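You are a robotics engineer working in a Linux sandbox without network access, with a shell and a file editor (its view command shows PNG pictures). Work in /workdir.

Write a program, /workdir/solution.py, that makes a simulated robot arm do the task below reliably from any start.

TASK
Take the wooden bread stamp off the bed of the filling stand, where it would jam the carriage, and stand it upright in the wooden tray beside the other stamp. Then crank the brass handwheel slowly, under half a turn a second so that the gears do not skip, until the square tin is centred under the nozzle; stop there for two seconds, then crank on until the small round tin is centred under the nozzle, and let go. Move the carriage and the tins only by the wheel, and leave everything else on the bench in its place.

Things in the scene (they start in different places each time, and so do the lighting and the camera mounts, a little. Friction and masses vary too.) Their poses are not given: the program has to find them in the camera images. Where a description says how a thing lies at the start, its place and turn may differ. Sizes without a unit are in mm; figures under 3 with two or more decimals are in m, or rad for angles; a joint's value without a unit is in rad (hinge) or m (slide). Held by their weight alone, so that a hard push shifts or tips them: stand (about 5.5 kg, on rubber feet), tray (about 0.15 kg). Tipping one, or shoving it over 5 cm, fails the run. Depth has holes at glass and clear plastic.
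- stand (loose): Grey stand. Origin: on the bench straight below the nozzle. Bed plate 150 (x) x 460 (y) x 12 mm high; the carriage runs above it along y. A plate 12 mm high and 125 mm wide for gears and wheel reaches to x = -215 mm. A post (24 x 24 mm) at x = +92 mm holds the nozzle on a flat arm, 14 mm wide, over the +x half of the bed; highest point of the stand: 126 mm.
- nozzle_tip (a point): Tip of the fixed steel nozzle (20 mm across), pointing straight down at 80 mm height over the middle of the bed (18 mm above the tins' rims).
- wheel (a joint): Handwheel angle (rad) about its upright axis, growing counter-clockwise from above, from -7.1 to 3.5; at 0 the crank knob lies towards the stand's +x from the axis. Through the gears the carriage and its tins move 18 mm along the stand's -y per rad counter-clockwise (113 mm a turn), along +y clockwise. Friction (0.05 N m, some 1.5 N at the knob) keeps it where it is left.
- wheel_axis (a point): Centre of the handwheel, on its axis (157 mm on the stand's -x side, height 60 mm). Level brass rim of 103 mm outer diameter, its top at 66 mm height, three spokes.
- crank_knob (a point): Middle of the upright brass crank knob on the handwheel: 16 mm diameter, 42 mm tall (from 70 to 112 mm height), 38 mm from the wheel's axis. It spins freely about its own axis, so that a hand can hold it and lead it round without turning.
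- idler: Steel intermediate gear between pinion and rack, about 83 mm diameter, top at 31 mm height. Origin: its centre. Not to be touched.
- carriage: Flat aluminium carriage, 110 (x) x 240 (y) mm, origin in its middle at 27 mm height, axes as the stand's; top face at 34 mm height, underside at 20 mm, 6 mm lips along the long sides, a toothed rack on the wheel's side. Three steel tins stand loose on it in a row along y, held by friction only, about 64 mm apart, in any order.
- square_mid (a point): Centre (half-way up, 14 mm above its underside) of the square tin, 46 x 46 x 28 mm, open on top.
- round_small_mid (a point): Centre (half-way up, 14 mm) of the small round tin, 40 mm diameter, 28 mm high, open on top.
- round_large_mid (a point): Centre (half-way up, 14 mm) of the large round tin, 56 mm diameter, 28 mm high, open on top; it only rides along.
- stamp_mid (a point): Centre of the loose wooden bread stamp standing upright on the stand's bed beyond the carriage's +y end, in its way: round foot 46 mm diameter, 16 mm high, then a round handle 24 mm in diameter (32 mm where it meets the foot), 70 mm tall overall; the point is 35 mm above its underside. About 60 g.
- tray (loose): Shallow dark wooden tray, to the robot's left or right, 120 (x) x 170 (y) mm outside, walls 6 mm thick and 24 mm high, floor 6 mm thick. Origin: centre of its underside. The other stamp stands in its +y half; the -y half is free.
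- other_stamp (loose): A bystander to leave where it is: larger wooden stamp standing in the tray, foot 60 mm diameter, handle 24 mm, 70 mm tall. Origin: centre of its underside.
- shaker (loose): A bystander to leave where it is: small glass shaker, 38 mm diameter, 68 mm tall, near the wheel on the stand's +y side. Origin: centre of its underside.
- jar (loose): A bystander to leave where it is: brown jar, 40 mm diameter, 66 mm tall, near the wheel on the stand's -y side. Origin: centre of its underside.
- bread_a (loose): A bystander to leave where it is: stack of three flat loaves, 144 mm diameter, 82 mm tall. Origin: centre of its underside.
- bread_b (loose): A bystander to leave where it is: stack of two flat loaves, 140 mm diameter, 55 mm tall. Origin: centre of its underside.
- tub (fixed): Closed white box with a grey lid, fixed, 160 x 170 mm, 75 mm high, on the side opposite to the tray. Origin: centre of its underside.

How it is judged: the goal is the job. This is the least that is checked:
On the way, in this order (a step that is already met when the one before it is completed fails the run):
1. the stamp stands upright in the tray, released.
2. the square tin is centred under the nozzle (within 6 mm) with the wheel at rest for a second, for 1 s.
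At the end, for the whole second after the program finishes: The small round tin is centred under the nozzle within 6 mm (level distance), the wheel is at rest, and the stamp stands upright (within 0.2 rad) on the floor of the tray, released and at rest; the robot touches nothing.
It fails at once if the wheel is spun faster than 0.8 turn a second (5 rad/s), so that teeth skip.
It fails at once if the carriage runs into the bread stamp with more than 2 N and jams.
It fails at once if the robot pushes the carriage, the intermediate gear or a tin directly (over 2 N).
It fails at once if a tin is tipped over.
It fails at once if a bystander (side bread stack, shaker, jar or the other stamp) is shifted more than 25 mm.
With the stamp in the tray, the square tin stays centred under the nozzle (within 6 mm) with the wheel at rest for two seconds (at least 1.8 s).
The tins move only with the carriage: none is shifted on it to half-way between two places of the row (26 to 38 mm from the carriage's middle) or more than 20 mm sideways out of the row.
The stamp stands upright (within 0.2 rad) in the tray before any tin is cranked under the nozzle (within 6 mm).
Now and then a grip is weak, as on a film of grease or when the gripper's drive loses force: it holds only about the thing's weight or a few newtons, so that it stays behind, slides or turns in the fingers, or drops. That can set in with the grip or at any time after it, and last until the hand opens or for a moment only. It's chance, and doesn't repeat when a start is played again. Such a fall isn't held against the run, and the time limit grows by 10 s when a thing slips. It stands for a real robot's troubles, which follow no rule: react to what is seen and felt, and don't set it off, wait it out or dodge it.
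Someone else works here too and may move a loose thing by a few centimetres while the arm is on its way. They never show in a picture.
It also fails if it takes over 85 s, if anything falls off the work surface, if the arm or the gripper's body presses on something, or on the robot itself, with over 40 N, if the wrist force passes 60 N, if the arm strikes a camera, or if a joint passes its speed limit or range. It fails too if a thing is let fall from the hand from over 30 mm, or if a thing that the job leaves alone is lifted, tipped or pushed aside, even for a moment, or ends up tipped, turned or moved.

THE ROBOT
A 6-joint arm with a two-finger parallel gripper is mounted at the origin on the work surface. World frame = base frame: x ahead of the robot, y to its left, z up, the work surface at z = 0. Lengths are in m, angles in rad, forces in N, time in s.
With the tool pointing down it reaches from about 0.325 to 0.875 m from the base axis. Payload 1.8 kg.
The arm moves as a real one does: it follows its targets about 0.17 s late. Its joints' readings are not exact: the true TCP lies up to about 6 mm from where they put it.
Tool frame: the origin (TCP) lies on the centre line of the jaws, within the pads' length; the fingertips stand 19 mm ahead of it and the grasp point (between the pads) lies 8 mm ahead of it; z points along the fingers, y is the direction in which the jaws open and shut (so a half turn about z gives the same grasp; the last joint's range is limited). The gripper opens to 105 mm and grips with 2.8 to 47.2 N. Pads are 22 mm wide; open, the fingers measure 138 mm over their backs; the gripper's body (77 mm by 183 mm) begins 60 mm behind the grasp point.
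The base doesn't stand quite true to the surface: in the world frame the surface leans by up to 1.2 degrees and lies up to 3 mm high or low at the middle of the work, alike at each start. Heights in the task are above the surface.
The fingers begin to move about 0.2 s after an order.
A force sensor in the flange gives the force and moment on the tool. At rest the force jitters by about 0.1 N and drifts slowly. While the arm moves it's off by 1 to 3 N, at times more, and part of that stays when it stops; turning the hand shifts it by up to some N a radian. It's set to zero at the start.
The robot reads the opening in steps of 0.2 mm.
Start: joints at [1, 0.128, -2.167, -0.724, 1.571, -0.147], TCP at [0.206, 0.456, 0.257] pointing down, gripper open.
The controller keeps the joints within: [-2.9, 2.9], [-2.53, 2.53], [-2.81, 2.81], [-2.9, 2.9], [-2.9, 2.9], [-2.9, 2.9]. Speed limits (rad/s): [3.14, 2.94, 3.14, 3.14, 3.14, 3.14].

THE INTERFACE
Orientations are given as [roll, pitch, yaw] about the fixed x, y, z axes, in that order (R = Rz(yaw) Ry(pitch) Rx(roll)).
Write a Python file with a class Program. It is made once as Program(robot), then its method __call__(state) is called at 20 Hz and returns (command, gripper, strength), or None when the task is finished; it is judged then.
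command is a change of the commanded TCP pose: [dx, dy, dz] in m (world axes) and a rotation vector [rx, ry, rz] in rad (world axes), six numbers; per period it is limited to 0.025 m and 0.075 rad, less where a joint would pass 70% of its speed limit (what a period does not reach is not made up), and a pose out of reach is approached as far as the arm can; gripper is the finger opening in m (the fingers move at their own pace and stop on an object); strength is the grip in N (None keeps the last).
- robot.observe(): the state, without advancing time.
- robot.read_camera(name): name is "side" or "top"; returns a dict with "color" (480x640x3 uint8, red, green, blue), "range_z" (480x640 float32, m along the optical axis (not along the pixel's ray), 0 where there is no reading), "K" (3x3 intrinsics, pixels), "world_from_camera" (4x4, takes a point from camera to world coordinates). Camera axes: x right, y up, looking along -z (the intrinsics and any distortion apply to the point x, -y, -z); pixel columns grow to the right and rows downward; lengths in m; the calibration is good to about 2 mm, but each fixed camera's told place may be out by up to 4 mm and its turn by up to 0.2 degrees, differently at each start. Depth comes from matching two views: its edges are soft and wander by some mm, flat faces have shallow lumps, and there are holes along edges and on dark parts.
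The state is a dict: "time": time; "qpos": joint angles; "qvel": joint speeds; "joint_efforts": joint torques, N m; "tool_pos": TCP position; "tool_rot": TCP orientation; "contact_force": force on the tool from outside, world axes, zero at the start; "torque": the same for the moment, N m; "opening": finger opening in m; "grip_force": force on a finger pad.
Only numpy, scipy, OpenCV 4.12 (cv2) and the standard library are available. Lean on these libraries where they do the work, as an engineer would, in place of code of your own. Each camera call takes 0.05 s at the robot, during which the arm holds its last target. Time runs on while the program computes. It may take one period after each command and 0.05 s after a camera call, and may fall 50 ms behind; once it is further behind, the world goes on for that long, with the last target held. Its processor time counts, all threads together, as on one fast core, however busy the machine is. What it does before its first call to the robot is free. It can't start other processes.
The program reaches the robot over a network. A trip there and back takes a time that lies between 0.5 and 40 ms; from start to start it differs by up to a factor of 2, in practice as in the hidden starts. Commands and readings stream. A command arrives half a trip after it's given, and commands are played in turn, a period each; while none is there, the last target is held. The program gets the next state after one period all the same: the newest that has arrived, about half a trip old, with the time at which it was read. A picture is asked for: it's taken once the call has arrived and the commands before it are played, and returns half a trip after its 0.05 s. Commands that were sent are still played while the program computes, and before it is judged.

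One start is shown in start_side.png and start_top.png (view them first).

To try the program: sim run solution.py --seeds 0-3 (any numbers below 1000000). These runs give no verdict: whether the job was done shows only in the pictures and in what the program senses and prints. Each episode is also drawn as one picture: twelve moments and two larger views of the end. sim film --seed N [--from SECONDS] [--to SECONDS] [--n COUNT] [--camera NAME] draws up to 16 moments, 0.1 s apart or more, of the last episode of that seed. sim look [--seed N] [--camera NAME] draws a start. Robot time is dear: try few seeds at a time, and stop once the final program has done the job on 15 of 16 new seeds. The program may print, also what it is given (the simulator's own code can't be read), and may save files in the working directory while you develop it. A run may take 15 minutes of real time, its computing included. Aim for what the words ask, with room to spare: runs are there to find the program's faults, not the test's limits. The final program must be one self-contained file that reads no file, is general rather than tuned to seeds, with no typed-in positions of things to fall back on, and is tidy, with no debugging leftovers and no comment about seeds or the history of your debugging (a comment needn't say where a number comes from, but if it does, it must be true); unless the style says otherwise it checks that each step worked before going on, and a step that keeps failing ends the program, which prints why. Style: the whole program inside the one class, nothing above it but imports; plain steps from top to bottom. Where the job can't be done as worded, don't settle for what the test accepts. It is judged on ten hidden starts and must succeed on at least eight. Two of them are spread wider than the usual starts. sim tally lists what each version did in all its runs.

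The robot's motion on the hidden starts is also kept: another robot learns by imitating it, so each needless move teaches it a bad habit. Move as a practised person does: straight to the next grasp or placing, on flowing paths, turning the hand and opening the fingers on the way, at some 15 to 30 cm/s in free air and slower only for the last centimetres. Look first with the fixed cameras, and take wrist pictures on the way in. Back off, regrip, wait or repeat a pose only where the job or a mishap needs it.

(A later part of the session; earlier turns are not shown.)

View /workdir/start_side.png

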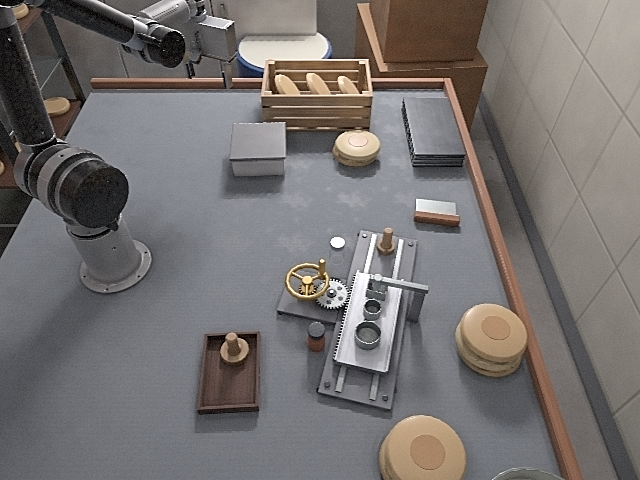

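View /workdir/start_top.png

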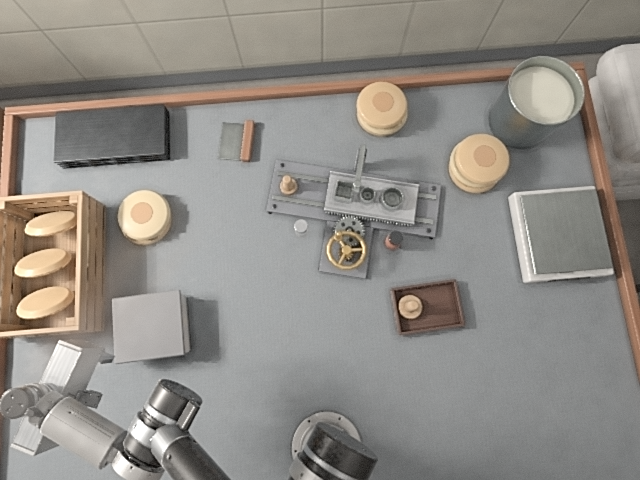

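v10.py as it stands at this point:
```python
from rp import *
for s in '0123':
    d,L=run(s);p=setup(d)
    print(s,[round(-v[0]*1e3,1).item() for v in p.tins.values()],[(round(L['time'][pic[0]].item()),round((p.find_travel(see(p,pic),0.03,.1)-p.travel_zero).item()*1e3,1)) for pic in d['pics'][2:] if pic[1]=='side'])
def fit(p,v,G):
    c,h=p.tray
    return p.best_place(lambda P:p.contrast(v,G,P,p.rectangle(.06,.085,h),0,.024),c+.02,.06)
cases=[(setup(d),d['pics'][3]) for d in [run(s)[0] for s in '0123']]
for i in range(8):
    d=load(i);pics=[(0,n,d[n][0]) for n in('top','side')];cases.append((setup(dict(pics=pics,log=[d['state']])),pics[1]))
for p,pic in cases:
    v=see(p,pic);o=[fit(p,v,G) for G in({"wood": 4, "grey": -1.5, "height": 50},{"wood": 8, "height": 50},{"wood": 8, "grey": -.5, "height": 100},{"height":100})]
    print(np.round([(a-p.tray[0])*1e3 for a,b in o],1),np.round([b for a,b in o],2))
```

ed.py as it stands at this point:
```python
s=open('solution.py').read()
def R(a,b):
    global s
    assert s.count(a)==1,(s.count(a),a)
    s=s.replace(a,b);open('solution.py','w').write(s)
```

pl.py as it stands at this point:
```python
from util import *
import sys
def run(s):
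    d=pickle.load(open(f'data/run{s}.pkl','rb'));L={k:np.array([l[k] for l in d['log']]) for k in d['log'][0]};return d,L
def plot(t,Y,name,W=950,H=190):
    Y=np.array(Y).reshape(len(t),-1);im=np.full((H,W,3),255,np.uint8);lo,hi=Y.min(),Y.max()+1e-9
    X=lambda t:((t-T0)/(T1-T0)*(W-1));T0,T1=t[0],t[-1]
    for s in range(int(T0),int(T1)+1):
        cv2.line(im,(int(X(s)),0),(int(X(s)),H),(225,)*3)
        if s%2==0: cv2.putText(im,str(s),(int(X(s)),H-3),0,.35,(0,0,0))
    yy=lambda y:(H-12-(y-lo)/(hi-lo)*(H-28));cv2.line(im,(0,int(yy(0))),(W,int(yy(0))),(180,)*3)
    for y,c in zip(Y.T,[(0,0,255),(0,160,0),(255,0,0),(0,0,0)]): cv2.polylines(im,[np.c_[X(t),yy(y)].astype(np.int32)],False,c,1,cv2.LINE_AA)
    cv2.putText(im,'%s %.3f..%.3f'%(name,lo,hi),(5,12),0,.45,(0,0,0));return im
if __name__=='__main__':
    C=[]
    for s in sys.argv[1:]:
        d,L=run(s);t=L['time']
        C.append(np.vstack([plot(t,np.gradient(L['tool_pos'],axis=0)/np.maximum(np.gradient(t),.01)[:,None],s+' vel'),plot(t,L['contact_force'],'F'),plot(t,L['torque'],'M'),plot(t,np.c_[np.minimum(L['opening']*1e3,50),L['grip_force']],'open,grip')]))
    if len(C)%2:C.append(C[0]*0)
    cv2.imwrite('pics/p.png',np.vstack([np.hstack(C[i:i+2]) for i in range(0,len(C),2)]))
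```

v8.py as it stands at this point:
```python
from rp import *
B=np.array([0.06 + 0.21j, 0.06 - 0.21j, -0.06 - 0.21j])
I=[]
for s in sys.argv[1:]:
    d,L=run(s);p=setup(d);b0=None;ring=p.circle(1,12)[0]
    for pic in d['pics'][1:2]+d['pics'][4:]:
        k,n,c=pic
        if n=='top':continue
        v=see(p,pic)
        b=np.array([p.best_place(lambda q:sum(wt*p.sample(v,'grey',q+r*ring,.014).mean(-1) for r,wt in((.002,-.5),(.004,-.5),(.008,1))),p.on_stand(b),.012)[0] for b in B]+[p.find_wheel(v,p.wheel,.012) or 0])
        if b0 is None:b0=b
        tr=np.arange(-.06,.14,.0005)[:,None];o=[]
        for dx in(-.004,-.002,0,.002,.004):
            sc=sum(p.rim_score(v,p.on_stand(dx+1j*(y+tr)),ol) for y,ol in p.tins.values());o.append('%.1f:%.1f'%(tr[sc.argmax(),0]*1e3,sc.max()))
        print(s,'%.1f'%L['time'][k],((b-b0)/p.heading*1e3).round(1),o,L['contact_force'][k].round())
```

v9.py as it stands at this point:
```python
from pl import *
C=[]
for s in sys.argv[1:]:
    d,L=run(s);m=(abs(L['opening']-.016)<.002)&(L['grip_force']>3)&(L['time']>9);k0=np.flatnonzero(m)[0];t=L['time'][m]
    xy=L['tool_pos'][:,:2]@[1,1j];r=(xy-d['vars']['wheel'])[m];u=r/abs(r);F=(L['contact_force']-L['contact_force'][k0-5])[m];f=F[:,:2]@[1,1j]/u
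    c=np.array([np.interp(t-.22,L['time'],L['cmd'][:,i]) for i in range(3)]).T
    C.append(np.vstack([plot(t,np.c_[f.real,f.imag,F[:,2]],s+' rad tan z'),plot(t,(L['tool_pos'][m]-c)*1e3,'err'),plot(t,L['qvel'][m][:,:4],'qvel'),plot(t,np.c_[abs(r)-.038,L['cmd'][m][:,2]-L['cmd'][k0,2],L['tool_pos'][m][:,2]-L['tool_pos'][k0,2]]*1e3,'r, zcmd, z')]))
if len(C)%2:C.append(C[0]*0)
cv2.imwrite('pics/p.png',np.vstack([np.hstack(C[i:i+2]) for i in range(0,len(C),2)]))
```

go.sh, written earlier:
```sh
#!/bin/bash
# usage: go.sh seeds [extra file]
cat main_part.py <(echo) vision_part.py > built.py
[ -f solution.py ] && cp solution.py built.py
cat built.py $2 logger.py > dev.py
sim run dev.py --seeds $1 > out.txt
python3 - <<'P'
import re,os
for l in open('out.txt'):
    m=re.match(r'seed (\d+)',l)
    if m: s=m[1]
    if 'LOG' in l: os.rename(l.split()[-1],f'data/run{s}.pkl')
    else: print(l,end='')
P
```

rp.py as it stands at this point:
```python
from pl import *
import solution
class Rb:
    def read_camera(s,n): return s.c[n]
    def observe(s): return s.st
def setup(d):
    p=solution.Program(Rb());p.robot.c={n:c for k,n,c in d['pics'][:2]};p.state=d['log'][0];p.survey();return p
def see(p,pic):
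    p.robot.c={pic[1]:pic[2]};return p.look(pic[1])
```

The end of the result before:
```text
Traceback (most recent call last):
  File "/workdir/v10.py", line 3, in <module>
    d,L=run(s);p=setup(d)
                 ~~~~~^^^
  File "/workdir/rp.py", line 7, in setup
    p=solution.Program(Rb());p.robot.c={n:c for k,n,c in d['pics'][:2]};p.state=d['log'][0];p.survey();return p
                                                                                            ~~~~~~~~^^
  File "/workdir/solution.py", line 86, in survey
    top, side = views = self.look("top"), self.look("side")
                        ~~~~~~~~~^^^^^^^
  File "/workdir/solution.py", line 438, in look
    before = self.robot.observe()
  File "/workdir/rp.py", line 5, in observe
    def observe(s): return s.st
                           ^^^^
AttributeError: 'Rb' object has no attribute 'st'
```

```bash
cd /workdir; sed -i "s/p.state=d\['log'\]\[0\]/p.state=p.robot.st=d['log'][0]/" rp.py; python3 v10.py
```

```text
0 [27.5, 113.0, -34.5] [(3, -0.3), (7, -0.4), (11, -0.2), (15, 27.1), (21, 114.5), (22, 113.1)]
1 [-31.0, 93.0, 29.5] [(2, -0.2), (7, 0.2), (10, 0.0), (14, -32.2), (22, 91.9)]
2 [98.0, 31.0, -32.0] [(3, 0.6), (5, 1.1), (9, 1.0), (12, -4.6), (19, 101.0), (24, 33.5)]
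3 [-35.0, 33.0, 96.0] [(3, 0.2), (6, -0.6), (10, -0.2), (14, -4.1), (18, -32.7), (19, -36.1), (25, 31.1)]
[ 0.5+3.j  -2.5+5.j   0. +3.j  -2.5+4.5j] [1.08 0.91 1.13 0.49]
[-3.5+0.j  -1. +1.5j -1.5+0.j  -2. +2.j ] [0.91 1.02 1.17 0.52]
[4.5-22.j  2.5 +6.j  2.  -0.5j 2.  +6.j ] [0.89 1.01 1.18 0.61]
[ 0.5 +1.j   0.  +5.j   0.5 +2.j  -0.5+15.5j] [1.1  0.96 1.25 0.64]
[-0.5+2.5j -2. +2.j  -0.5+3.j  -1.5+3.5j] [1.62 1.43 1.86 0.84]
[-2.5-3.j  -1. -0.5j -1. +0.j  -1. -0.5j] [1.33 1.41 1.75 0.84]
[0.5-2.j 3.5+6.j 3.5+0.j 3.5+8.j] [0.91 1.   1.18 0.61]
[2. -0.5j 3. +4.j  3.5+1.5j 2.5+4.j ] [1.03 1.   1.36 0.56]
[ 0. -5.j   0. -0.5j  0. -2.5j -0.5-1.5j] [0.71 0.8  1.05 0.54]
[-2.5-6.5j -2.5+0.5j -3. -1.j  -2.5+3.j ] [1.12 1.04 1.38 0.63]
[ 1. -4.5j -0.5+0.5j  0.5-2.j   0. +0.j ] [1.12 1.02 1.38 0.62]
[3. -2.j  2.5+3.5j 2.5+2.5j 2. +5.5j] [1.18 1.1  1.46 0.65]
```

```bash
cd /workdir; python3 - <<'E'
from ed import *
R('{"wood": 4, "grey": -1.5, "height": 50}','{"wood": 8, "grey": -0.5, "height": 100}')
R('quality > 0.55','quality > 0.7')
E
./go.sh 4-7 && python3 pl.py 4 5 6 7; python3 v8.py 4 5 6 7 | cut -c1-70
```

View /workdir/pics/p.png

```text
seed 4: ran (27.22 s, 0.18 s of it while the program computed)
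  peaks (forces smoothed over 0.04 s; joint_speed as a share of its limit): {'wrist_N': 24.08, 'joint_speed': 0.33}
  printed:
    [0.0 wheel (469.0 45.0)] [0.0 wheel (468.0 48.0)] [0.0 knob 0.2334] [0.0 tins {'square': '-0.0920', 'small': '0.0375', 'large': '-0.0270'}] [0.0 travel 0.0005] [0.0 tray (330.5 379.5) (1000.0 0.0)] [0.0 upright_stamp (335.5 429.0)] [0.0 upright_stamp (576.6 270.8)] [2.2 locate_hand (-4.5 -3.3)] [2.2 upright_stamp (573.6 267.3)] [5.4 tray (325.0 376.5) (1000.0 0.0)] [9.2 upright_stamp (327.5 350.5)] [9.2 locate_hand (-3.1 -1.7)] [9.2 wheel (468.0 46.2)] [15.3 travel 0.0926] [23.5 travel -0.0324] [24.6 travel -0.0375] 
seed 5: ran (27.77 s, 0.18 s of it while the program computed)
  peaks (forces smoothed over 0.04 s; joint_speed as a share of its limit): {'wrist_N': 23.37, 'joint_speed': 0.22}
  printed:
    [0.0 wheel (471.0 140.5)] [0.0 wheel (471.5 141.5)] [0.0 knob -0.9216] [0.0 tins {'square': '-0.0960', 'small': '0.0395', 'large': '-0.0325'}] [0.0 travel 0.0015] [0.0 tray (413.5 382.0) (984.5 -175.4)] [0.0 upright_stamp (405.0 426.5)] [0.0 upright_stamp (641.1 303.8)] [2.4 locate_hand (-5.5 -3.8)] [2.4 upright_stamp (637.6 294.8)] [5.8 tray (408.5 380.0) (984.5 -175.4)] [9.5 upright_stamp None] [9.5 upright_stamp (414.7 356.1)] [9.5 locate_hand (-2.7 -3.0)] [9.5 wheel (470.8 140.5)] [15.8 travel 0.0967] [24.2 travel -0.0349] [25.2 travel -0.0401] 
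seed 6: ran (35.78 s, 0.19 s of it while the program computed)
  peaks (forces smoothed over 0.04 s; joint_speed as a share of its limit): {'wrist_N': 23.62, 'joint_speed': 0.25}
  printed:
    [0.0 wheel (498.5 -78.0)] [0.0 wheel (500.5 -74.0)] [0.0 knob 0.9684] [0.0 tins {'square': '-0.0970', 'small': '0.0365', 'large': '-0.0345'}] [0.0 travel 0.0032] [0.0 tray (385.5 349.5) (998.8 50.0)] [0.0 upright_stamp (373.5 391.5)] [0.0 upright_stamp (688.1 88.1)] [3.0 locate_hand (-2.0 -3.9)] [3.0 upright_stamp (687.1 85.1)] The stamp is not seen standing in the tray: looking for it.
    [5.5 upright_stamp (689.1 79.6)] [6.1 locate_hand (1.1 -4.5)] [6.1 upright_stamp (690.1 82.6)] [9.8 tray (385.5 347.5) (1000.0 -0.0)] [13.6 upright_stamp None] [13.6 upright_stamp (387.0 321.5)] [13.6 locate_hand (-0.7 -2.3)] [13.6 wheel (497.8 -75.5)] The grip on the knob failed: gripping it again.
    [20.0 locate_hand (0.2 -2.6)] [20.0 wheel (500.8 -76.0)] [20.0 knob -3.1666] [20.0 travel 0.0762] [23.9 travel 0.0980] [32.1 travel -0.0290] [33.2 travel -0.0336] 
seed 7: ran (28.42 s, 0.18 s of it while the program computed)
  peaks (forces smoothed over 0.04 s; joint_speed as a share of its limit): {'wrist_N': 22.48, 'joint_speed': 0.33}
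  printed:
    [0.0 wheel (435.5 96.5)] [0.0 wheel (432.5 97.5)] [0.0 knob -0.4516] [0.0 tins {'square': '-0.0995', 'small': '-0.0340', 'large': '0.0335'}] [0.0 travel 0.0021] [0.0 tray (295.0 326.5) (962.1 272.8)] [0.0 upright_stamp (271.0 362.0)] [0.0 upright_stamp (538.1 304.3)] [2.0 locate_hand (-5.2 -1.7)] [2.0 upright_stamp (538.1 294.3)] [5.4 tray (295.5 328.5) (962.1 272.8)] [8.9 upright_stamp None] [8.9 upright_stamp (307.3 305.9)] [8.9 locate_hand (-3.3 -1.0)] [8.9 wheel (434.5 97.2)] The grip on the knob failed: gripping it again.
    [14.2 locate_hand (0.5 -1.4)] [14.2 wheel (434.5 97.8)] [14.2 knob -3.0216] [14.2 travel 0.0478] [19.2 travel 0.0995] [24.8 travel 0.0407] [25.9 travel 0.0362] 
seed 4 drawn, picture: /workdir/pics/film_24_4.png
seed 5 drawn, picture: /workdir/pics/film_24_5.png
seed 6 drawn, picture: /workdir/pics/film_24_6.png
seed 7 drawn, picture: /workdir/pics/film_24_7.png
4 run
4 0.0 [0.+0.j 0.+0.j 0.+0.j 0.+0.j] ['-2.0:0.7', '-2.0:1.6', '-1.5:2.4
4 9.2 [-3.8-5.4j  0. +0.j   0. +0.j   0. +0.j ] ['-6.5:0.7', '-2.0:1.6
4 15.3 [-3.8-5.4j  0. +0.j   0. +0.j   0.7+1.3j] ['31.5:0.6', '91.0:1.
4 23.5 [-3.8-5.4j  0. +0.j   1.1+0.j   0.4-0.2j] ['-37.0:0.9', '-36.0:
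4 24.6 [-3.8-5.4j  0. +0.j   0. +0.j   1.8+1.3j] ['-41.0:1.0', '-41.5:
5 0.0 [0.+0.j 0.+0.j 0.+0.j 0.+0.j] ['-60.0:0.8', '-4.0:1.8', '-3.0:2.
5 9.5 [ 0. +0.j   0. +0.j  -0.1+0.5j  0. +0.j ] ['-60.0:0.7', '-3.5:1.
5 15.8 [ 0.8-1.4j  0. +0.j  -0.1+0.5j  0. +0.j ] ['92.0:1.0', '92.0:1.
5 24.2 [0. +0.j  0. +0.j  0.5+0.1j 0. +0.j ] ['-39.5:1.4', '-39.5:2.5'
5 25.2 [0. +0.j  0. +0.j  0.5+0.1j 2.3-1.j ] ['-44.5:1.3', '-44.5:2.2'
6 0.0 [0.+0.j 0.+0.j 0.+0.j 0.+0.j] ['-10.5:0.9', '-4.5:1.3', '-0.5:1.
6 6.1 [ 0.4+0.6j  0. +0.j   0. +0.j  -2. -0.2j] ['-10.5:0.8', '-4.5:1.
6 9.8 [ 0. +0.j   0. +0.j  -0.5-0.1j  0.1-1.j ] ['48.0:0.8', '-4.5:1.4
6 13.6 [ 0.4+1.j   0.1-0.5j  0. +0.j  -2. +0.3j] ['-13.0:0.7', '-4.5:1
6 20.0 [ 0.4+0.6j  0. +0.j  -0.5-0.1j  1. +0.1j] ['64.0:0.9', '69.5:1.
6 23.9 [ 0.6-0.4j -0.4-0.6j  0. +0.j  -0.3-1.5j] ['87.0:1.0', '92.0:1.
6 32.1 [0.2-2.j  0. +0.j  0. +0.j  0.6-0.9j] ['-39.5:1.4', '-34.5:2.2'
6 33.2 [ 0.4+0.6j  0. +0.j  -0.9-0.6j  1.2-1.4j] ['-44.0:1.5', '-39.0:
7 0.0 [0.+0.j 0.+0.j 0.+0.j 0.+0.j] ['-8.0:0.7', '-8.5:1.0', '-0.5:2.0
7 8.9 [0. +0.j  0.5-0.2j 0. +0.j  0.6+0.3j] ['-9.0:0.7', '-9.0:1.0', '
7 14.2 [0. +0.j  0. +0.j  0. +0.j  0.8+0.8j] ['36.5:0.8', '45.5:1.1', 
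7 19.2 [-12.3+10.7j   0.  +0.j    0.  +0.j    0.  +0.j ] ['-53.0:0.5',
7 24.8 [0. +0.j  0.5-0.2j 0. +0.j  4.1+2.9j] ['30.0:0.7', '31.0:1.0', 
7 25.9 [0. +0.j  0.5-0.2j 0. +0.j  4.5+4.3j] ['108.5:0.9', '33.5:1.0',
```

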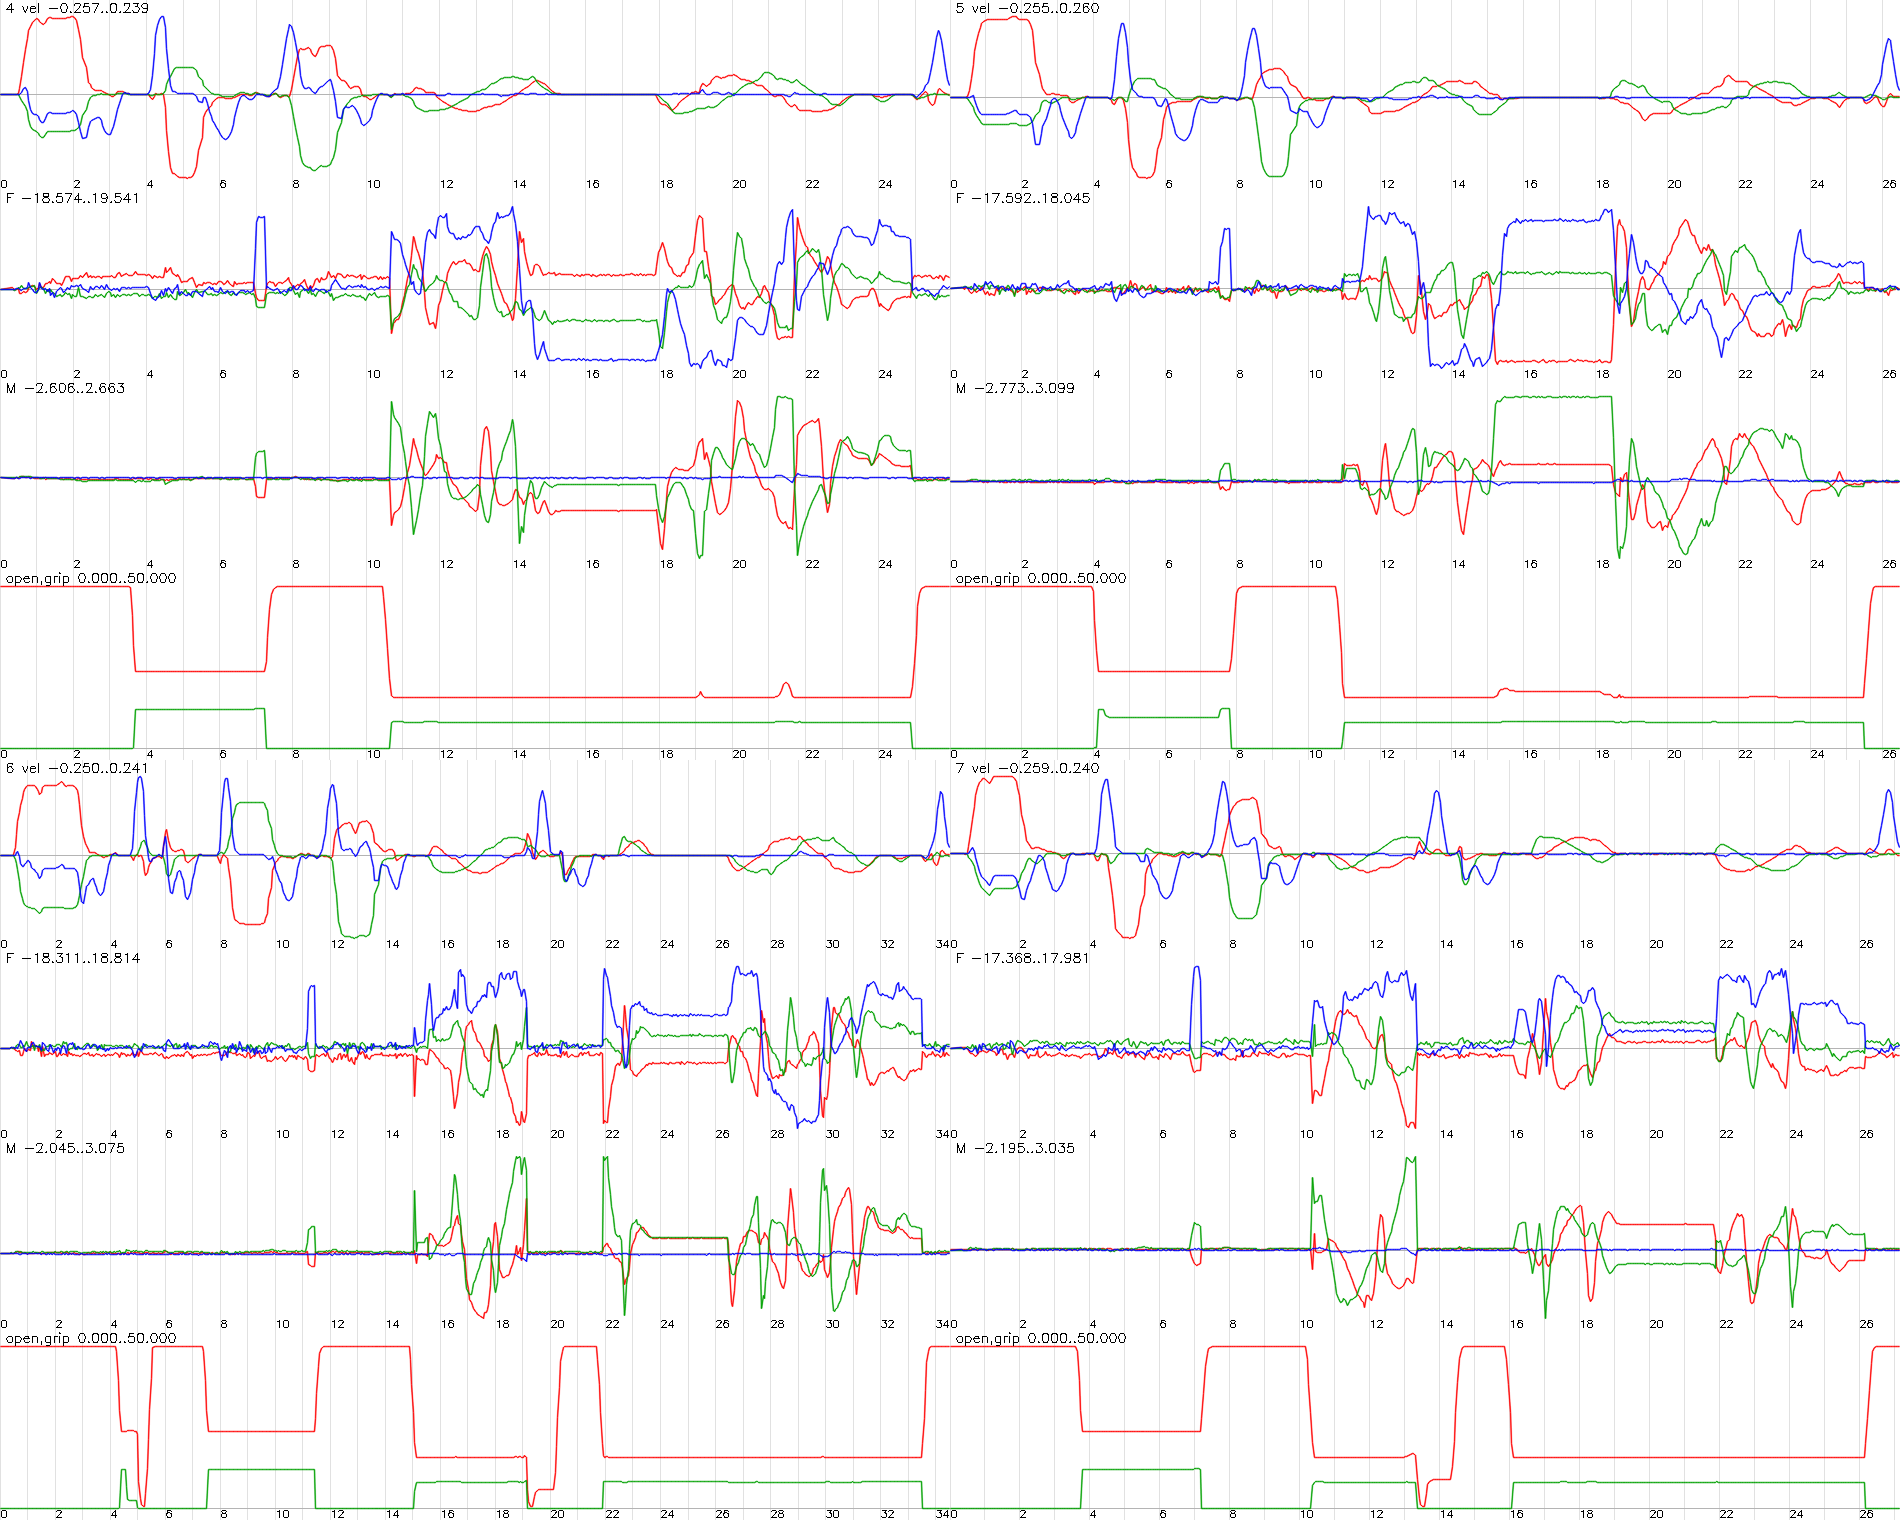

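```bash
cd /workdir; cat > idn.py <<'E'
from pl import *
def ik(P):
    xy=P[:,0]+1j*P[:,1];q1=np.angle(xy)-np.arcsin(.0735/abs(xy));r=np.sqrt(abs(xy)**2-.0735**2)-.2038;z=P[:,2]+.1972-.277
    a,b=.3937,.3212;e=np.arccos((r*r+z*z-a*a-b*b)/(2*a*b));q2=np.arctan2(r,z)-np.arctan2(b*np.sin(e),a+b*np.cos(e))
    return np.c_[q1,q2,-e,np.pi/2-q2-e]
if __name__=='__main__':
  C=[]
  for s in '15':
    d,L=run(s);t=L['time'];m=t>11.2;qc=ik(L['cmd']);print(abs(ik(L['tool_pos'])-L['qpos'][:,:4]).mean(0))
    qd=np.array([np.interp(t-.21,t,qc[:,i]) for i in range(4)]).T;e=qd-L['qpos'][:,:4];T=L['joint_efforts']
    I=[]
    for j in range(4):
        a=T[m,j]-T[m,j].mean();k=a.std()/e[m,j].std();I.append(plot(t[m],np.c_[a,k*e[m,j],L['qvel'][m,j]/L['qvel'][m,j].std()*a.std()],f'j{j+1} tau, {k:.0f}*e, v',950,300))
    C.append(np.vstack(I))
  cv2.imwrite('pics/p.png',np.hstack(C))
  for j in range(4):
   for lag in(.1,.15,.2,.25):
    A=[];b=[]
    for s in '01234567':
        d,L=run(s);t=L['time'];m=np.flatnonzero((t>11)&(L['grip_force']>5))[:-4];q=L['qpos'];qd=np.interp(t-lag,t,ik(L['cmd'])[:,j]);e=qd-q[:,j];vd=np.gradient(qd,t);v=L['qvel'][:,j]
        mv=abs(v)>.01;md=abs(vd)>.005
        X=np.c_[e,np.cumsum(e*mv)*.05,np.cumsum(e*md)*.05,np.cumsum(e)*.05,v,vd,np.tanh(vd/.01),np.tanh(v/.01),np.sin(q[:,1]),np.sin(q[:,1]-q[:,2])]
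        A.append(X[m+3]-X[m]);b.append(L['joint_efforts'][m+3,j]-L['joint_efforts'][m,j])
    A=np.vstack(A);b=np.concatenate(b);x=np.linalg.lstsq(A,b,rcond=None)[0];print(j,lag,x.round(1),b.std().round(2),(A@x-b).std().round(2))
E
python3 idn.py
```

View /workdir/pics/p.png

```text
[0.0016 0.0036 0.0041 0.0132]
[0.0005 0.0013 0.0025 0.0075]
0 0.1 [ 1175.9 -1467.6  1316.2   453.7   -99.6    10.3    -1.3     0.9   -22.1    -0.4] 3.46 1.62
0 0.15 [ 1220.2 -1271.6  1351.    325.8  -112.3    77.6    -1.      1.1   -16.8    -1.2] 3.46 1.67
0 0.2 [ 1281.7 -1077.   1199.5   329.7  -115.6   133.9    -0.3     1.    -13.5    -2.1] 3.46 1.78
0 0.25 [ 1337.4 -1398.2  1264.6   424.1   -80.9   149.      1.4     0.4   -23.9    -0.6] 3.46 1.95
1 0.1 [ 2204.7 -1854.7  1217.4   310.3  -158.1   -22.3    -0.7     0.7   192.6    19.7] 3.95 1.67
1 0.15 [ 2298.9 -1196.3   844.9   254.6  -148.1    73.8    -0.4     0.6   122.3    23.6] 3.95 1.74
1 0.2 [ 2206.6 -1140.4   536.9   215.4   -88.2   141.3     0.4    -0.2    91.     33.4] 3.95 2.07
1 0.25 [ 1925.6 -1559.7    41.1   177.     30.    113.1     2.7    -1.6    34.8    51.3] 3.95 2.57
2 0.1 [ 901.2 -761.5  453.3  288.3  -49.8  -15.6   -0.9    0.6   21.6   52.1] 2.97 1.18
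2 0.15 [ 978.1 -274.8  113.2  228.6  -52.9   22.5   -0.7    0.8   21.3   36.7] 2.97 1.2
2 0.2 [1017.1  303.9 -344.3  216.4  -51.9   63.4   -0.3    0.8   21.1   22. ] 2.97 1.29
2 0.25 [1014.8  428.2 -529.5  242.6  -29.5   84.5    0.8    0.1   32.4   12.2] 2.97 1.47
3 0.1 [ 348.4 -116.   108.7   47.3  -16.7  -13.8   -0.3    0.3   57.8  -19. ] 0.93 0.36
3 0.15 [388.1   4.4  14.6  33.3 -14.9  -1.   -0.3   0.3  38.8 -13.9] 0.93 0.34
3 0.2 [410.9 117.9 -92.9  27.  -10.9  12.4  -0.2   0.2  24.1  -9.6] 0.93 0.37
3 0.25 [ 399.1  193.2 -189.7   19.4   -2.7   19.9    0.1    0.1   16.8   -8.4] 0.93 0.44
```

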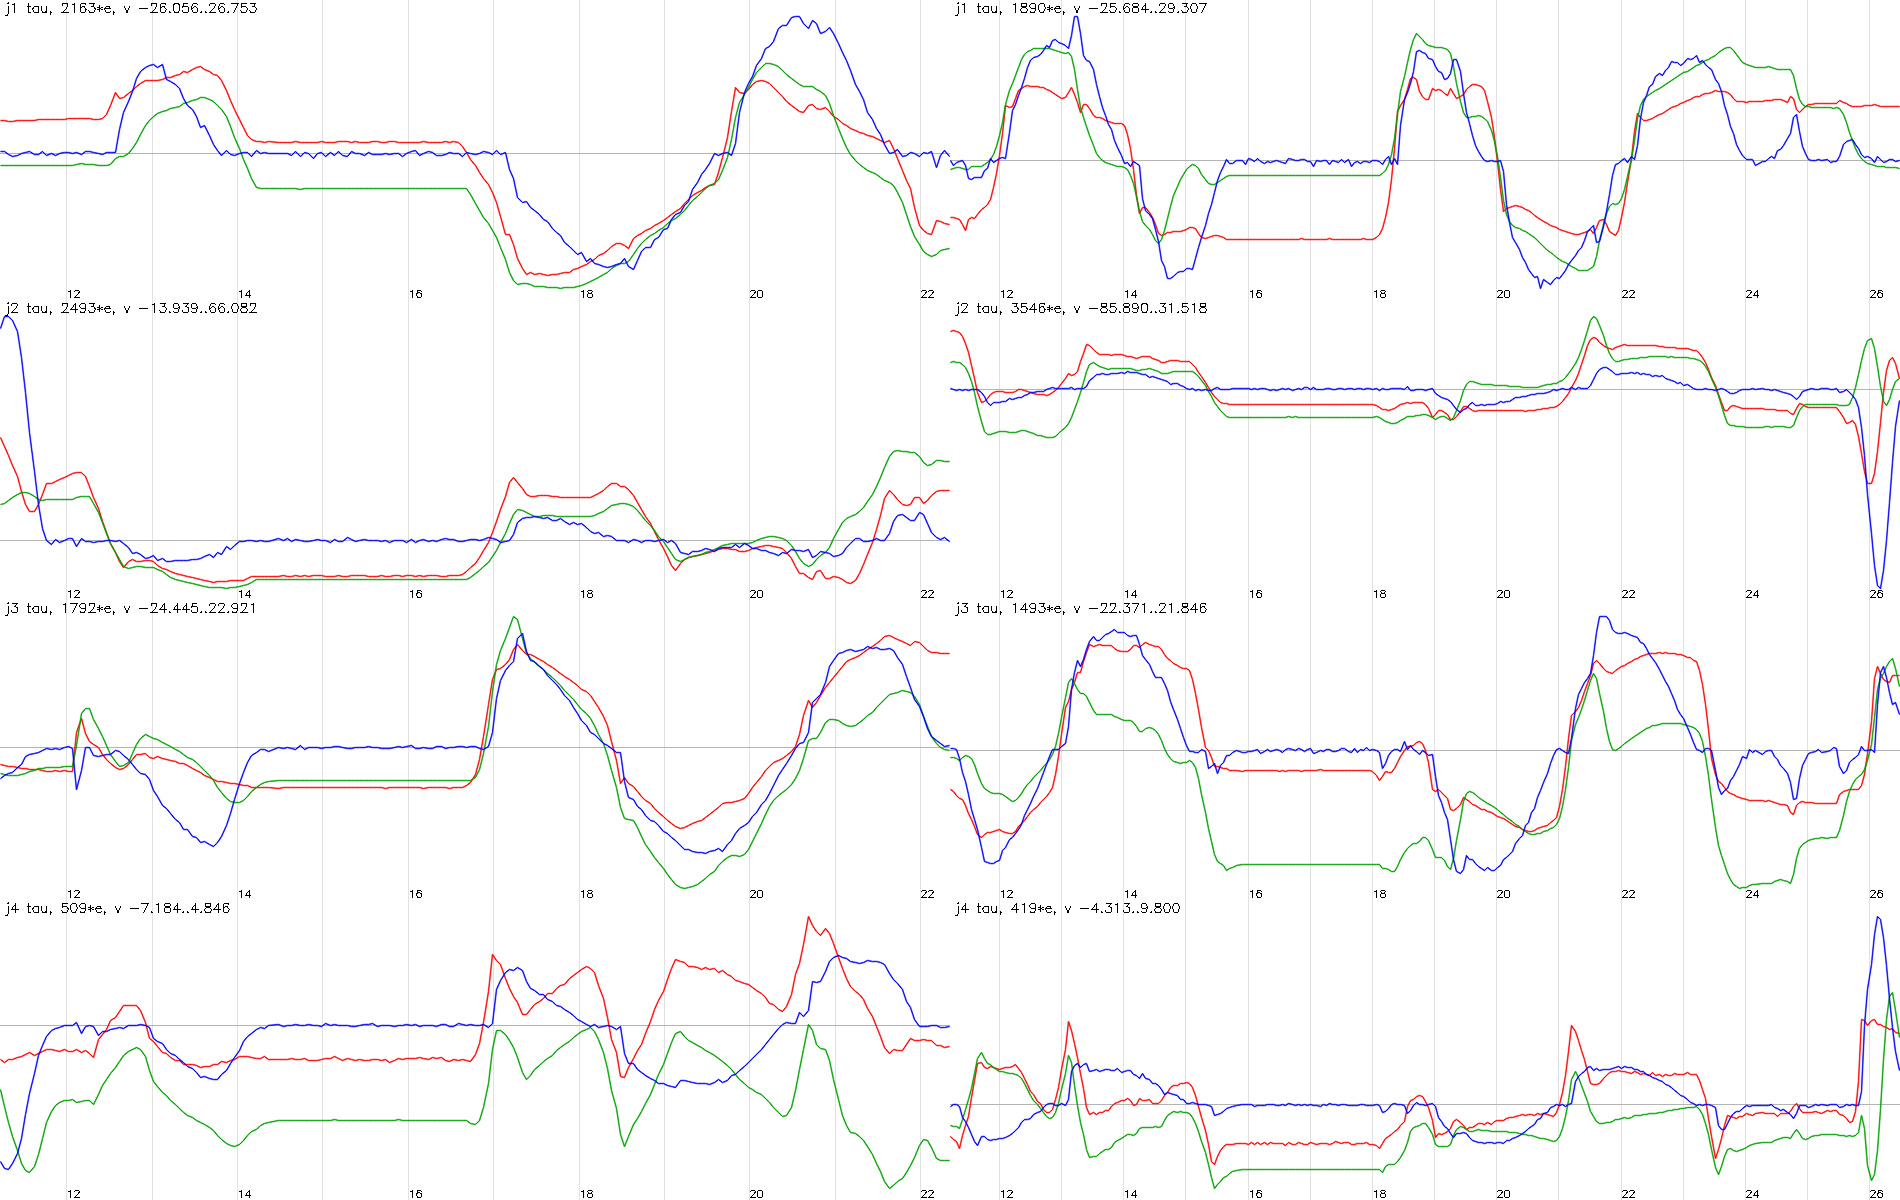

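```bash
cd /workdir; cat > exp1.py <<'E'


_P0 = Program
class Program(_P0):
    KNOB_GRIP = 18.0
    def centre_tin(s, name):
        extra = np.zeros(3); fl = np.zeros(3); bz = br = bt = 0.0
        for cfg in [(.4,0,0,0,0),(.4,8,0,0,0),(.4,8,2.5,0,0),(.4,8,2.5,3,0),(.4,0,2.5,3,0),(.4,8,0,0,.07),(.4,8,2.5,3,.07)]:
            gz, pre, fz, fxy, kp = cfg; F = []
            for turn in (-5.5, 5.5):
                for share in s.profile(abs(turn) / 1.4, 0.6):
                    b = s.knob(); s.angle += share * turn; step = s.knob() - b
                    out = complex(*s.pose[:2]); out = out / abs(out) * np.exp(-.15j); v = step / out
                    br = np.clip(br + v.real / .0007, -1, 1); bt = np.clip(bt + v.imag / .0007, -1, 1)
                    f = s.state['contact_force'] - s.free_force; F.append(f)
                    fl += .4 * (f - [0, 0, pre] - fl)
                    o = (br + 1j * bt) * out * fxy
                    new = (np.array([o.real, o.imag, -fz * br]) + kp * fl) * 1e-3; d = new - extra; extra = new
                    yield s.tick(step + s.give_way() + complex(*d[:2]), d[2] + gz * 1e-3 * .05 * np.clip(f[2] - pre, -25, 25))
                    if not s.holds(s.KNOB): raise RuntimeError('lost')
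            F = np.array(F); h = np.hypot(F[:, 0], F[:, 1])
            print('\n', cfg, 'h rms %.1f max %.1f  z std %.1f min %.1f max %.1f  tot %.1f' % (np.sqrt((h**2).mean()), h.max(), F[:, 2].std(), F[:, 2].min(), F[:, 2].max(), np.linalg.norm(F, axis=1).max()), end='')
        s.look('side')
        raise RuntimeError('done')
E
sed -i 's/--seeds $1/--seeds "$1"/' go.sh; ./go.sh 1-2 exp1.py; python3 v9.py 1 2; python3 v8.py 1 2 | cut -c1-70
```

View /workdir/pics/p.png

```text
seed 1: ran (79.44 s, 0.28 s of it while the program computed)
  peaks (forces smoothed over 0.04 s; joint_speed as a share of its limit): {'wrist_N': 40.62, 'joint_speed': 0.29}
  printed:
    [0.0 wheel (424.0 -45.0)] [0.0 wheel (427.5 -52.5)] [0.0 knob -0.4016] [0.0 tins {'square': '0.0310', 'small': '-0.0930', 'large': '-0.0295'}] [0.0 travel 0.0008] [0.0 tray (384.0 -301.5) (992.0 126.0)] [0.0 upright_stamp (369.0 -264.0)] [0.0 upright_stamp (536.1 114.0)] [2.5 locate_hand (-2.2 1.2)] [2.5 upright_stamp (533.1 112.0)] The stamp is not seen standing in the tray: looking for it.
    [5.1 upright_stamp (534.1 113.0)] [5.5 locate_hand (-2.2 1.1)] [5.5 upright_stamp (534.1 113.5)] [9.7 tray (379.5 -297.5) (992.0 126.0)] [13.4 upright_stamp (386.0 -334.2)] [13.4 locate_hand (-2.8 1.4)] [13.4 wheel (424.8 -49.0)] 
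     (0.4, 0, 0, 0, 0) h rms 13.1 max 24.3  z std 10.5 min -20.3 max 17.5  tot 27.5
     (0.4, 8, 0, 0, 0) h rms 10.1 max 19.9  z std 9.1 min -13.8 max 25.0  tot 31.4
     (0.4, 8, 2.5, 0, 0) h rms 9.8 max 20.8  z std 14.9 min -25.8 max 39.2  tot 42.5
     (0.4, 8, 2.5, 3, 0) h rms 9.8 max 22.6  z std 14.4 min -26.3 max 39.6  tot 42.3
     (0.4, 0, 2.5, 3, 0) h rms 10.2 max 25.3  z std 17.7 min -31.2 max 40.0  tot 42.5
     (0.4, 8, 0, 0, 0.07) h rms 7.8 max 15.3  z std 9.8 min -21.6 max 24.0  tot 25.3
     (0.4, 8, 2.5, 3, 0.07) h rms 7.8 max 21.4  z std 13.9 min -31.1 max 39.6  tot 44.7Stopped: done.
    
seed 2: ran (75.23 s, 0.25 s of it while the program computed)
  peaks (forces smoothed over 0.04 s; joint_speed as a share of its limit): {'wrist_N': 53.02, 'joint_speed': 0.24}
  printed:
    [0.0 wheel (473.5 8.0)] [0.0 wheel (471.0 10.0)] [0.0 knob 0.2034] [0.0 tins {'square': '-0.0980', 'small': '-0.0310', 'large': '0.0320'}] [0.0 travel 0.0003] [0.0 tray (477.5 357.0) (972.2 234.2)] [0.0 upright_stamp (478.5 403.0)] [0.0 upright_stamp (626.0 177.3)] [2.6 locate_hand (2.5 -0.1)] [2.6 upright_stamp (623.5 175.8)] [5.5 tray (478.0 354.0) (956.4 292.0)] [9.2 upright_stamp None] [9.2 upright_stamp (495.0 325.6)] [9.2 locate_hand (2.0 0.1)] [9.2 wheel (472.8 8.7)] 
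     (0.4, 0, 0, 0, 0) h rms 13.9 max 35.9  z std 11.0 min -24.7 max 39.4  tot 53.3
     (0.4, 8, 0, 0, 0) h rms 11.5 max 26.6  z std 10.0 min -17.6 max 25.5  tot 32.5
     (0.4, 8, 2.5, 0, 0) h rms 8.7 max 20.7  z std 10.3 min -18.5 max 37.7  tot 40.8
     (0.4, 8, 2.5, 3, 0) h rms 9.6 max 29.2  z std 11.1 min -27.3 max 38.3  tot 47.4
     (0.4, 0, 2.5, 3, 0) h rms 12.0 max 29.6  z std 14.0 min -35.0 max 38.9  tot 48.2
     (0.4, 8, 0, 0, 0.07) h rms 8.8 max 27.8  z std 10.4 min -32.5 max 25.7  tot 37.9
     (0.4, 8, 2.5, 3, 0.07) h rms 8.4 max 26.7  z std 12.6 min -30.4 max 38.3  tot 45.6Stopped: done.
    
seed 1 drawn, picture: /workdir/pics/film_26_1.png
seed 2 drawn, picture: /workdir/pics/film_26_2.png
2 run
1 0.0 [0.+0.j 0.+0.j 0.+0.j 0.+0.j] ['-1.0:1.2', '-1.5:2.4', '-1.5:2.9
1 5.5 [-0.8-1.4j  0.5-0.1j  0. +0.j   0. +0.j ] ['-1.5:1.1', '-2.0:2.3
1 9.7 [-0.2-1.j   0.5-0.1j  0.5-0.1j -0. +2.5j] ['-1.0:1.1', '-1.5:2.3
1 13.4 [-0.2-1.j   0.5-0.1j  0. +0.j   0. +0.j ] ['-1.5:1.1', '-1.5:2.
1 78.0 [ -13.7  +3.j    -8.3  +4.6j   10.2 -11.j  -409.1+124.3j] ['125
2 0.0 [0.+0.j 0.+0.j 0.+0.j 0.+0.j] ['-50.0:1.0', '0.5:1.6', '0.0:2.9'
2 9.2 [-1.5+0.j  0. +0.j  0. +0.j  0.5-0.j] ['-7.5:1.1', '-6.5:1.6', '
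2 73.8 [  -5.7 -6.9j   -8.1+16.2j    0.4 -4.5j -472.3 +3.5j] ['-0.5:0.
```

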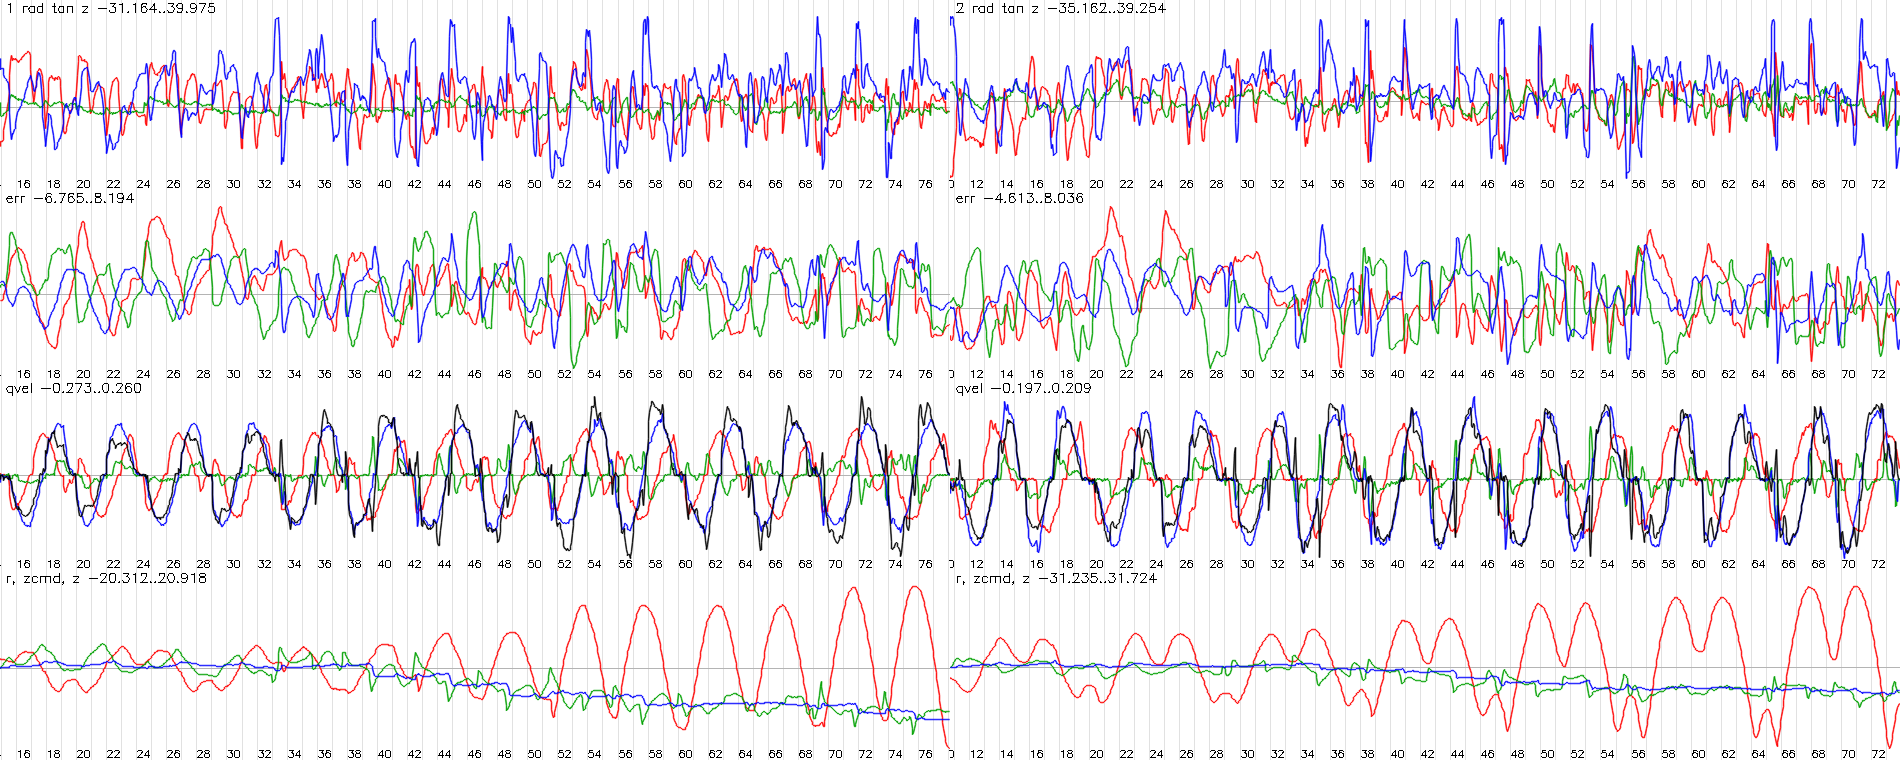

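```bash
cd /workdir; python3 - <<'E'
from ed import *
R('hand_yaw=before["tool_rot"][2]','hand_rot=before["tool_rot"]')
R('''        x, y, z = view["hand"]
''','''        x, y, z = view["hand"] + Rotation.from_euler("xyz", view["hand_rot"]).apply([0, 0, -0.115])
''')
R('view["hand_yaw"]','view["hand_rot"][2]')
R('- z - 0.115) < 0.025','- z) < 0.025')
R('z + 0.07, z + 0.157','z - 0.045, z + 0.042')
E
cat > v11.py <<'E'
from rp import *
from scipy.optimize import least_squares
for s in sys.argv[1:]:
    d,L=run(s);p=setup(d);m=(abs(L['opening']-.016)<.001)&(L['grip_force']>3)&(L['time']>9);k0=np.flatnonzero(m)[0]
    m&=L['time']<L['time'][k0]+12;xy=(L['tool_pos'][:,:2]@[1,1j]-p.wheel)/p.heading
    c=least_squares(lambda c:abs(xy[m]+complex(*c))-.038,[0,0]).x*1e3;o=[]
    for pic in d['pics'][4:]:
        if pic[1]=='side' and L['time'][pic[0]]>L['time'][k0]-3:
            p.robot.st=d['log'][pic[0]];p.locate_hand(see(p,pic));o.append(p.hand_error/p.heading*1e3)
    print(s,c.round(1),np.round(o,1),'track',((L['tool_pos']-L['cmd'])[k0-5]*1e3).round(1))
E
python3 v11.py 0 1 2 3 4 5 6 7
```

```text
0 [ 1.6 -8.2] [1.5-1.2j 1.5-0.7j 1.5-2.j  1. -2.1j] track [0.5 0.3 1.4]
1 [1. 5.] [-2. +3.2j -3.5+1.1j] track [ 0.7 -0.2  1.6]
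2 [ 9.3 -6.2] [2.5+0.2j 7. +1.j ] track [0.4 0.5 1.3]
3 [ 2.1 -2.8] [2.-1.8j 2.-3.1j 2.-2.3j 1.-2.1j] track [0.5 0.3 1.4]
4 [-2.5  0.8] [-3.1-2.2j -1.5-1.2j -4.5-1.9j -4.5-2.j ] track [0.9 0.5 1.6]
5 [ 0.4 -2.7] [-1.5-3.3j -1. -4.3j -1. -4.2j -0.5-4.2j] track [0.4 0.5 1.3]
6 [ 1.7 -2.6] [ 0. -2.1j  0.5-2.2j -0. -3.3j  1. -3.3j -0.5-3.j ] track [0.6 0.4 1.4]
7 [-1.6  0.3] [-2.5+0.j   0.5-1.5j -0.5-1.j   0. -0.8j -2. -0.9j] track [1.  0.5 1.7]
```

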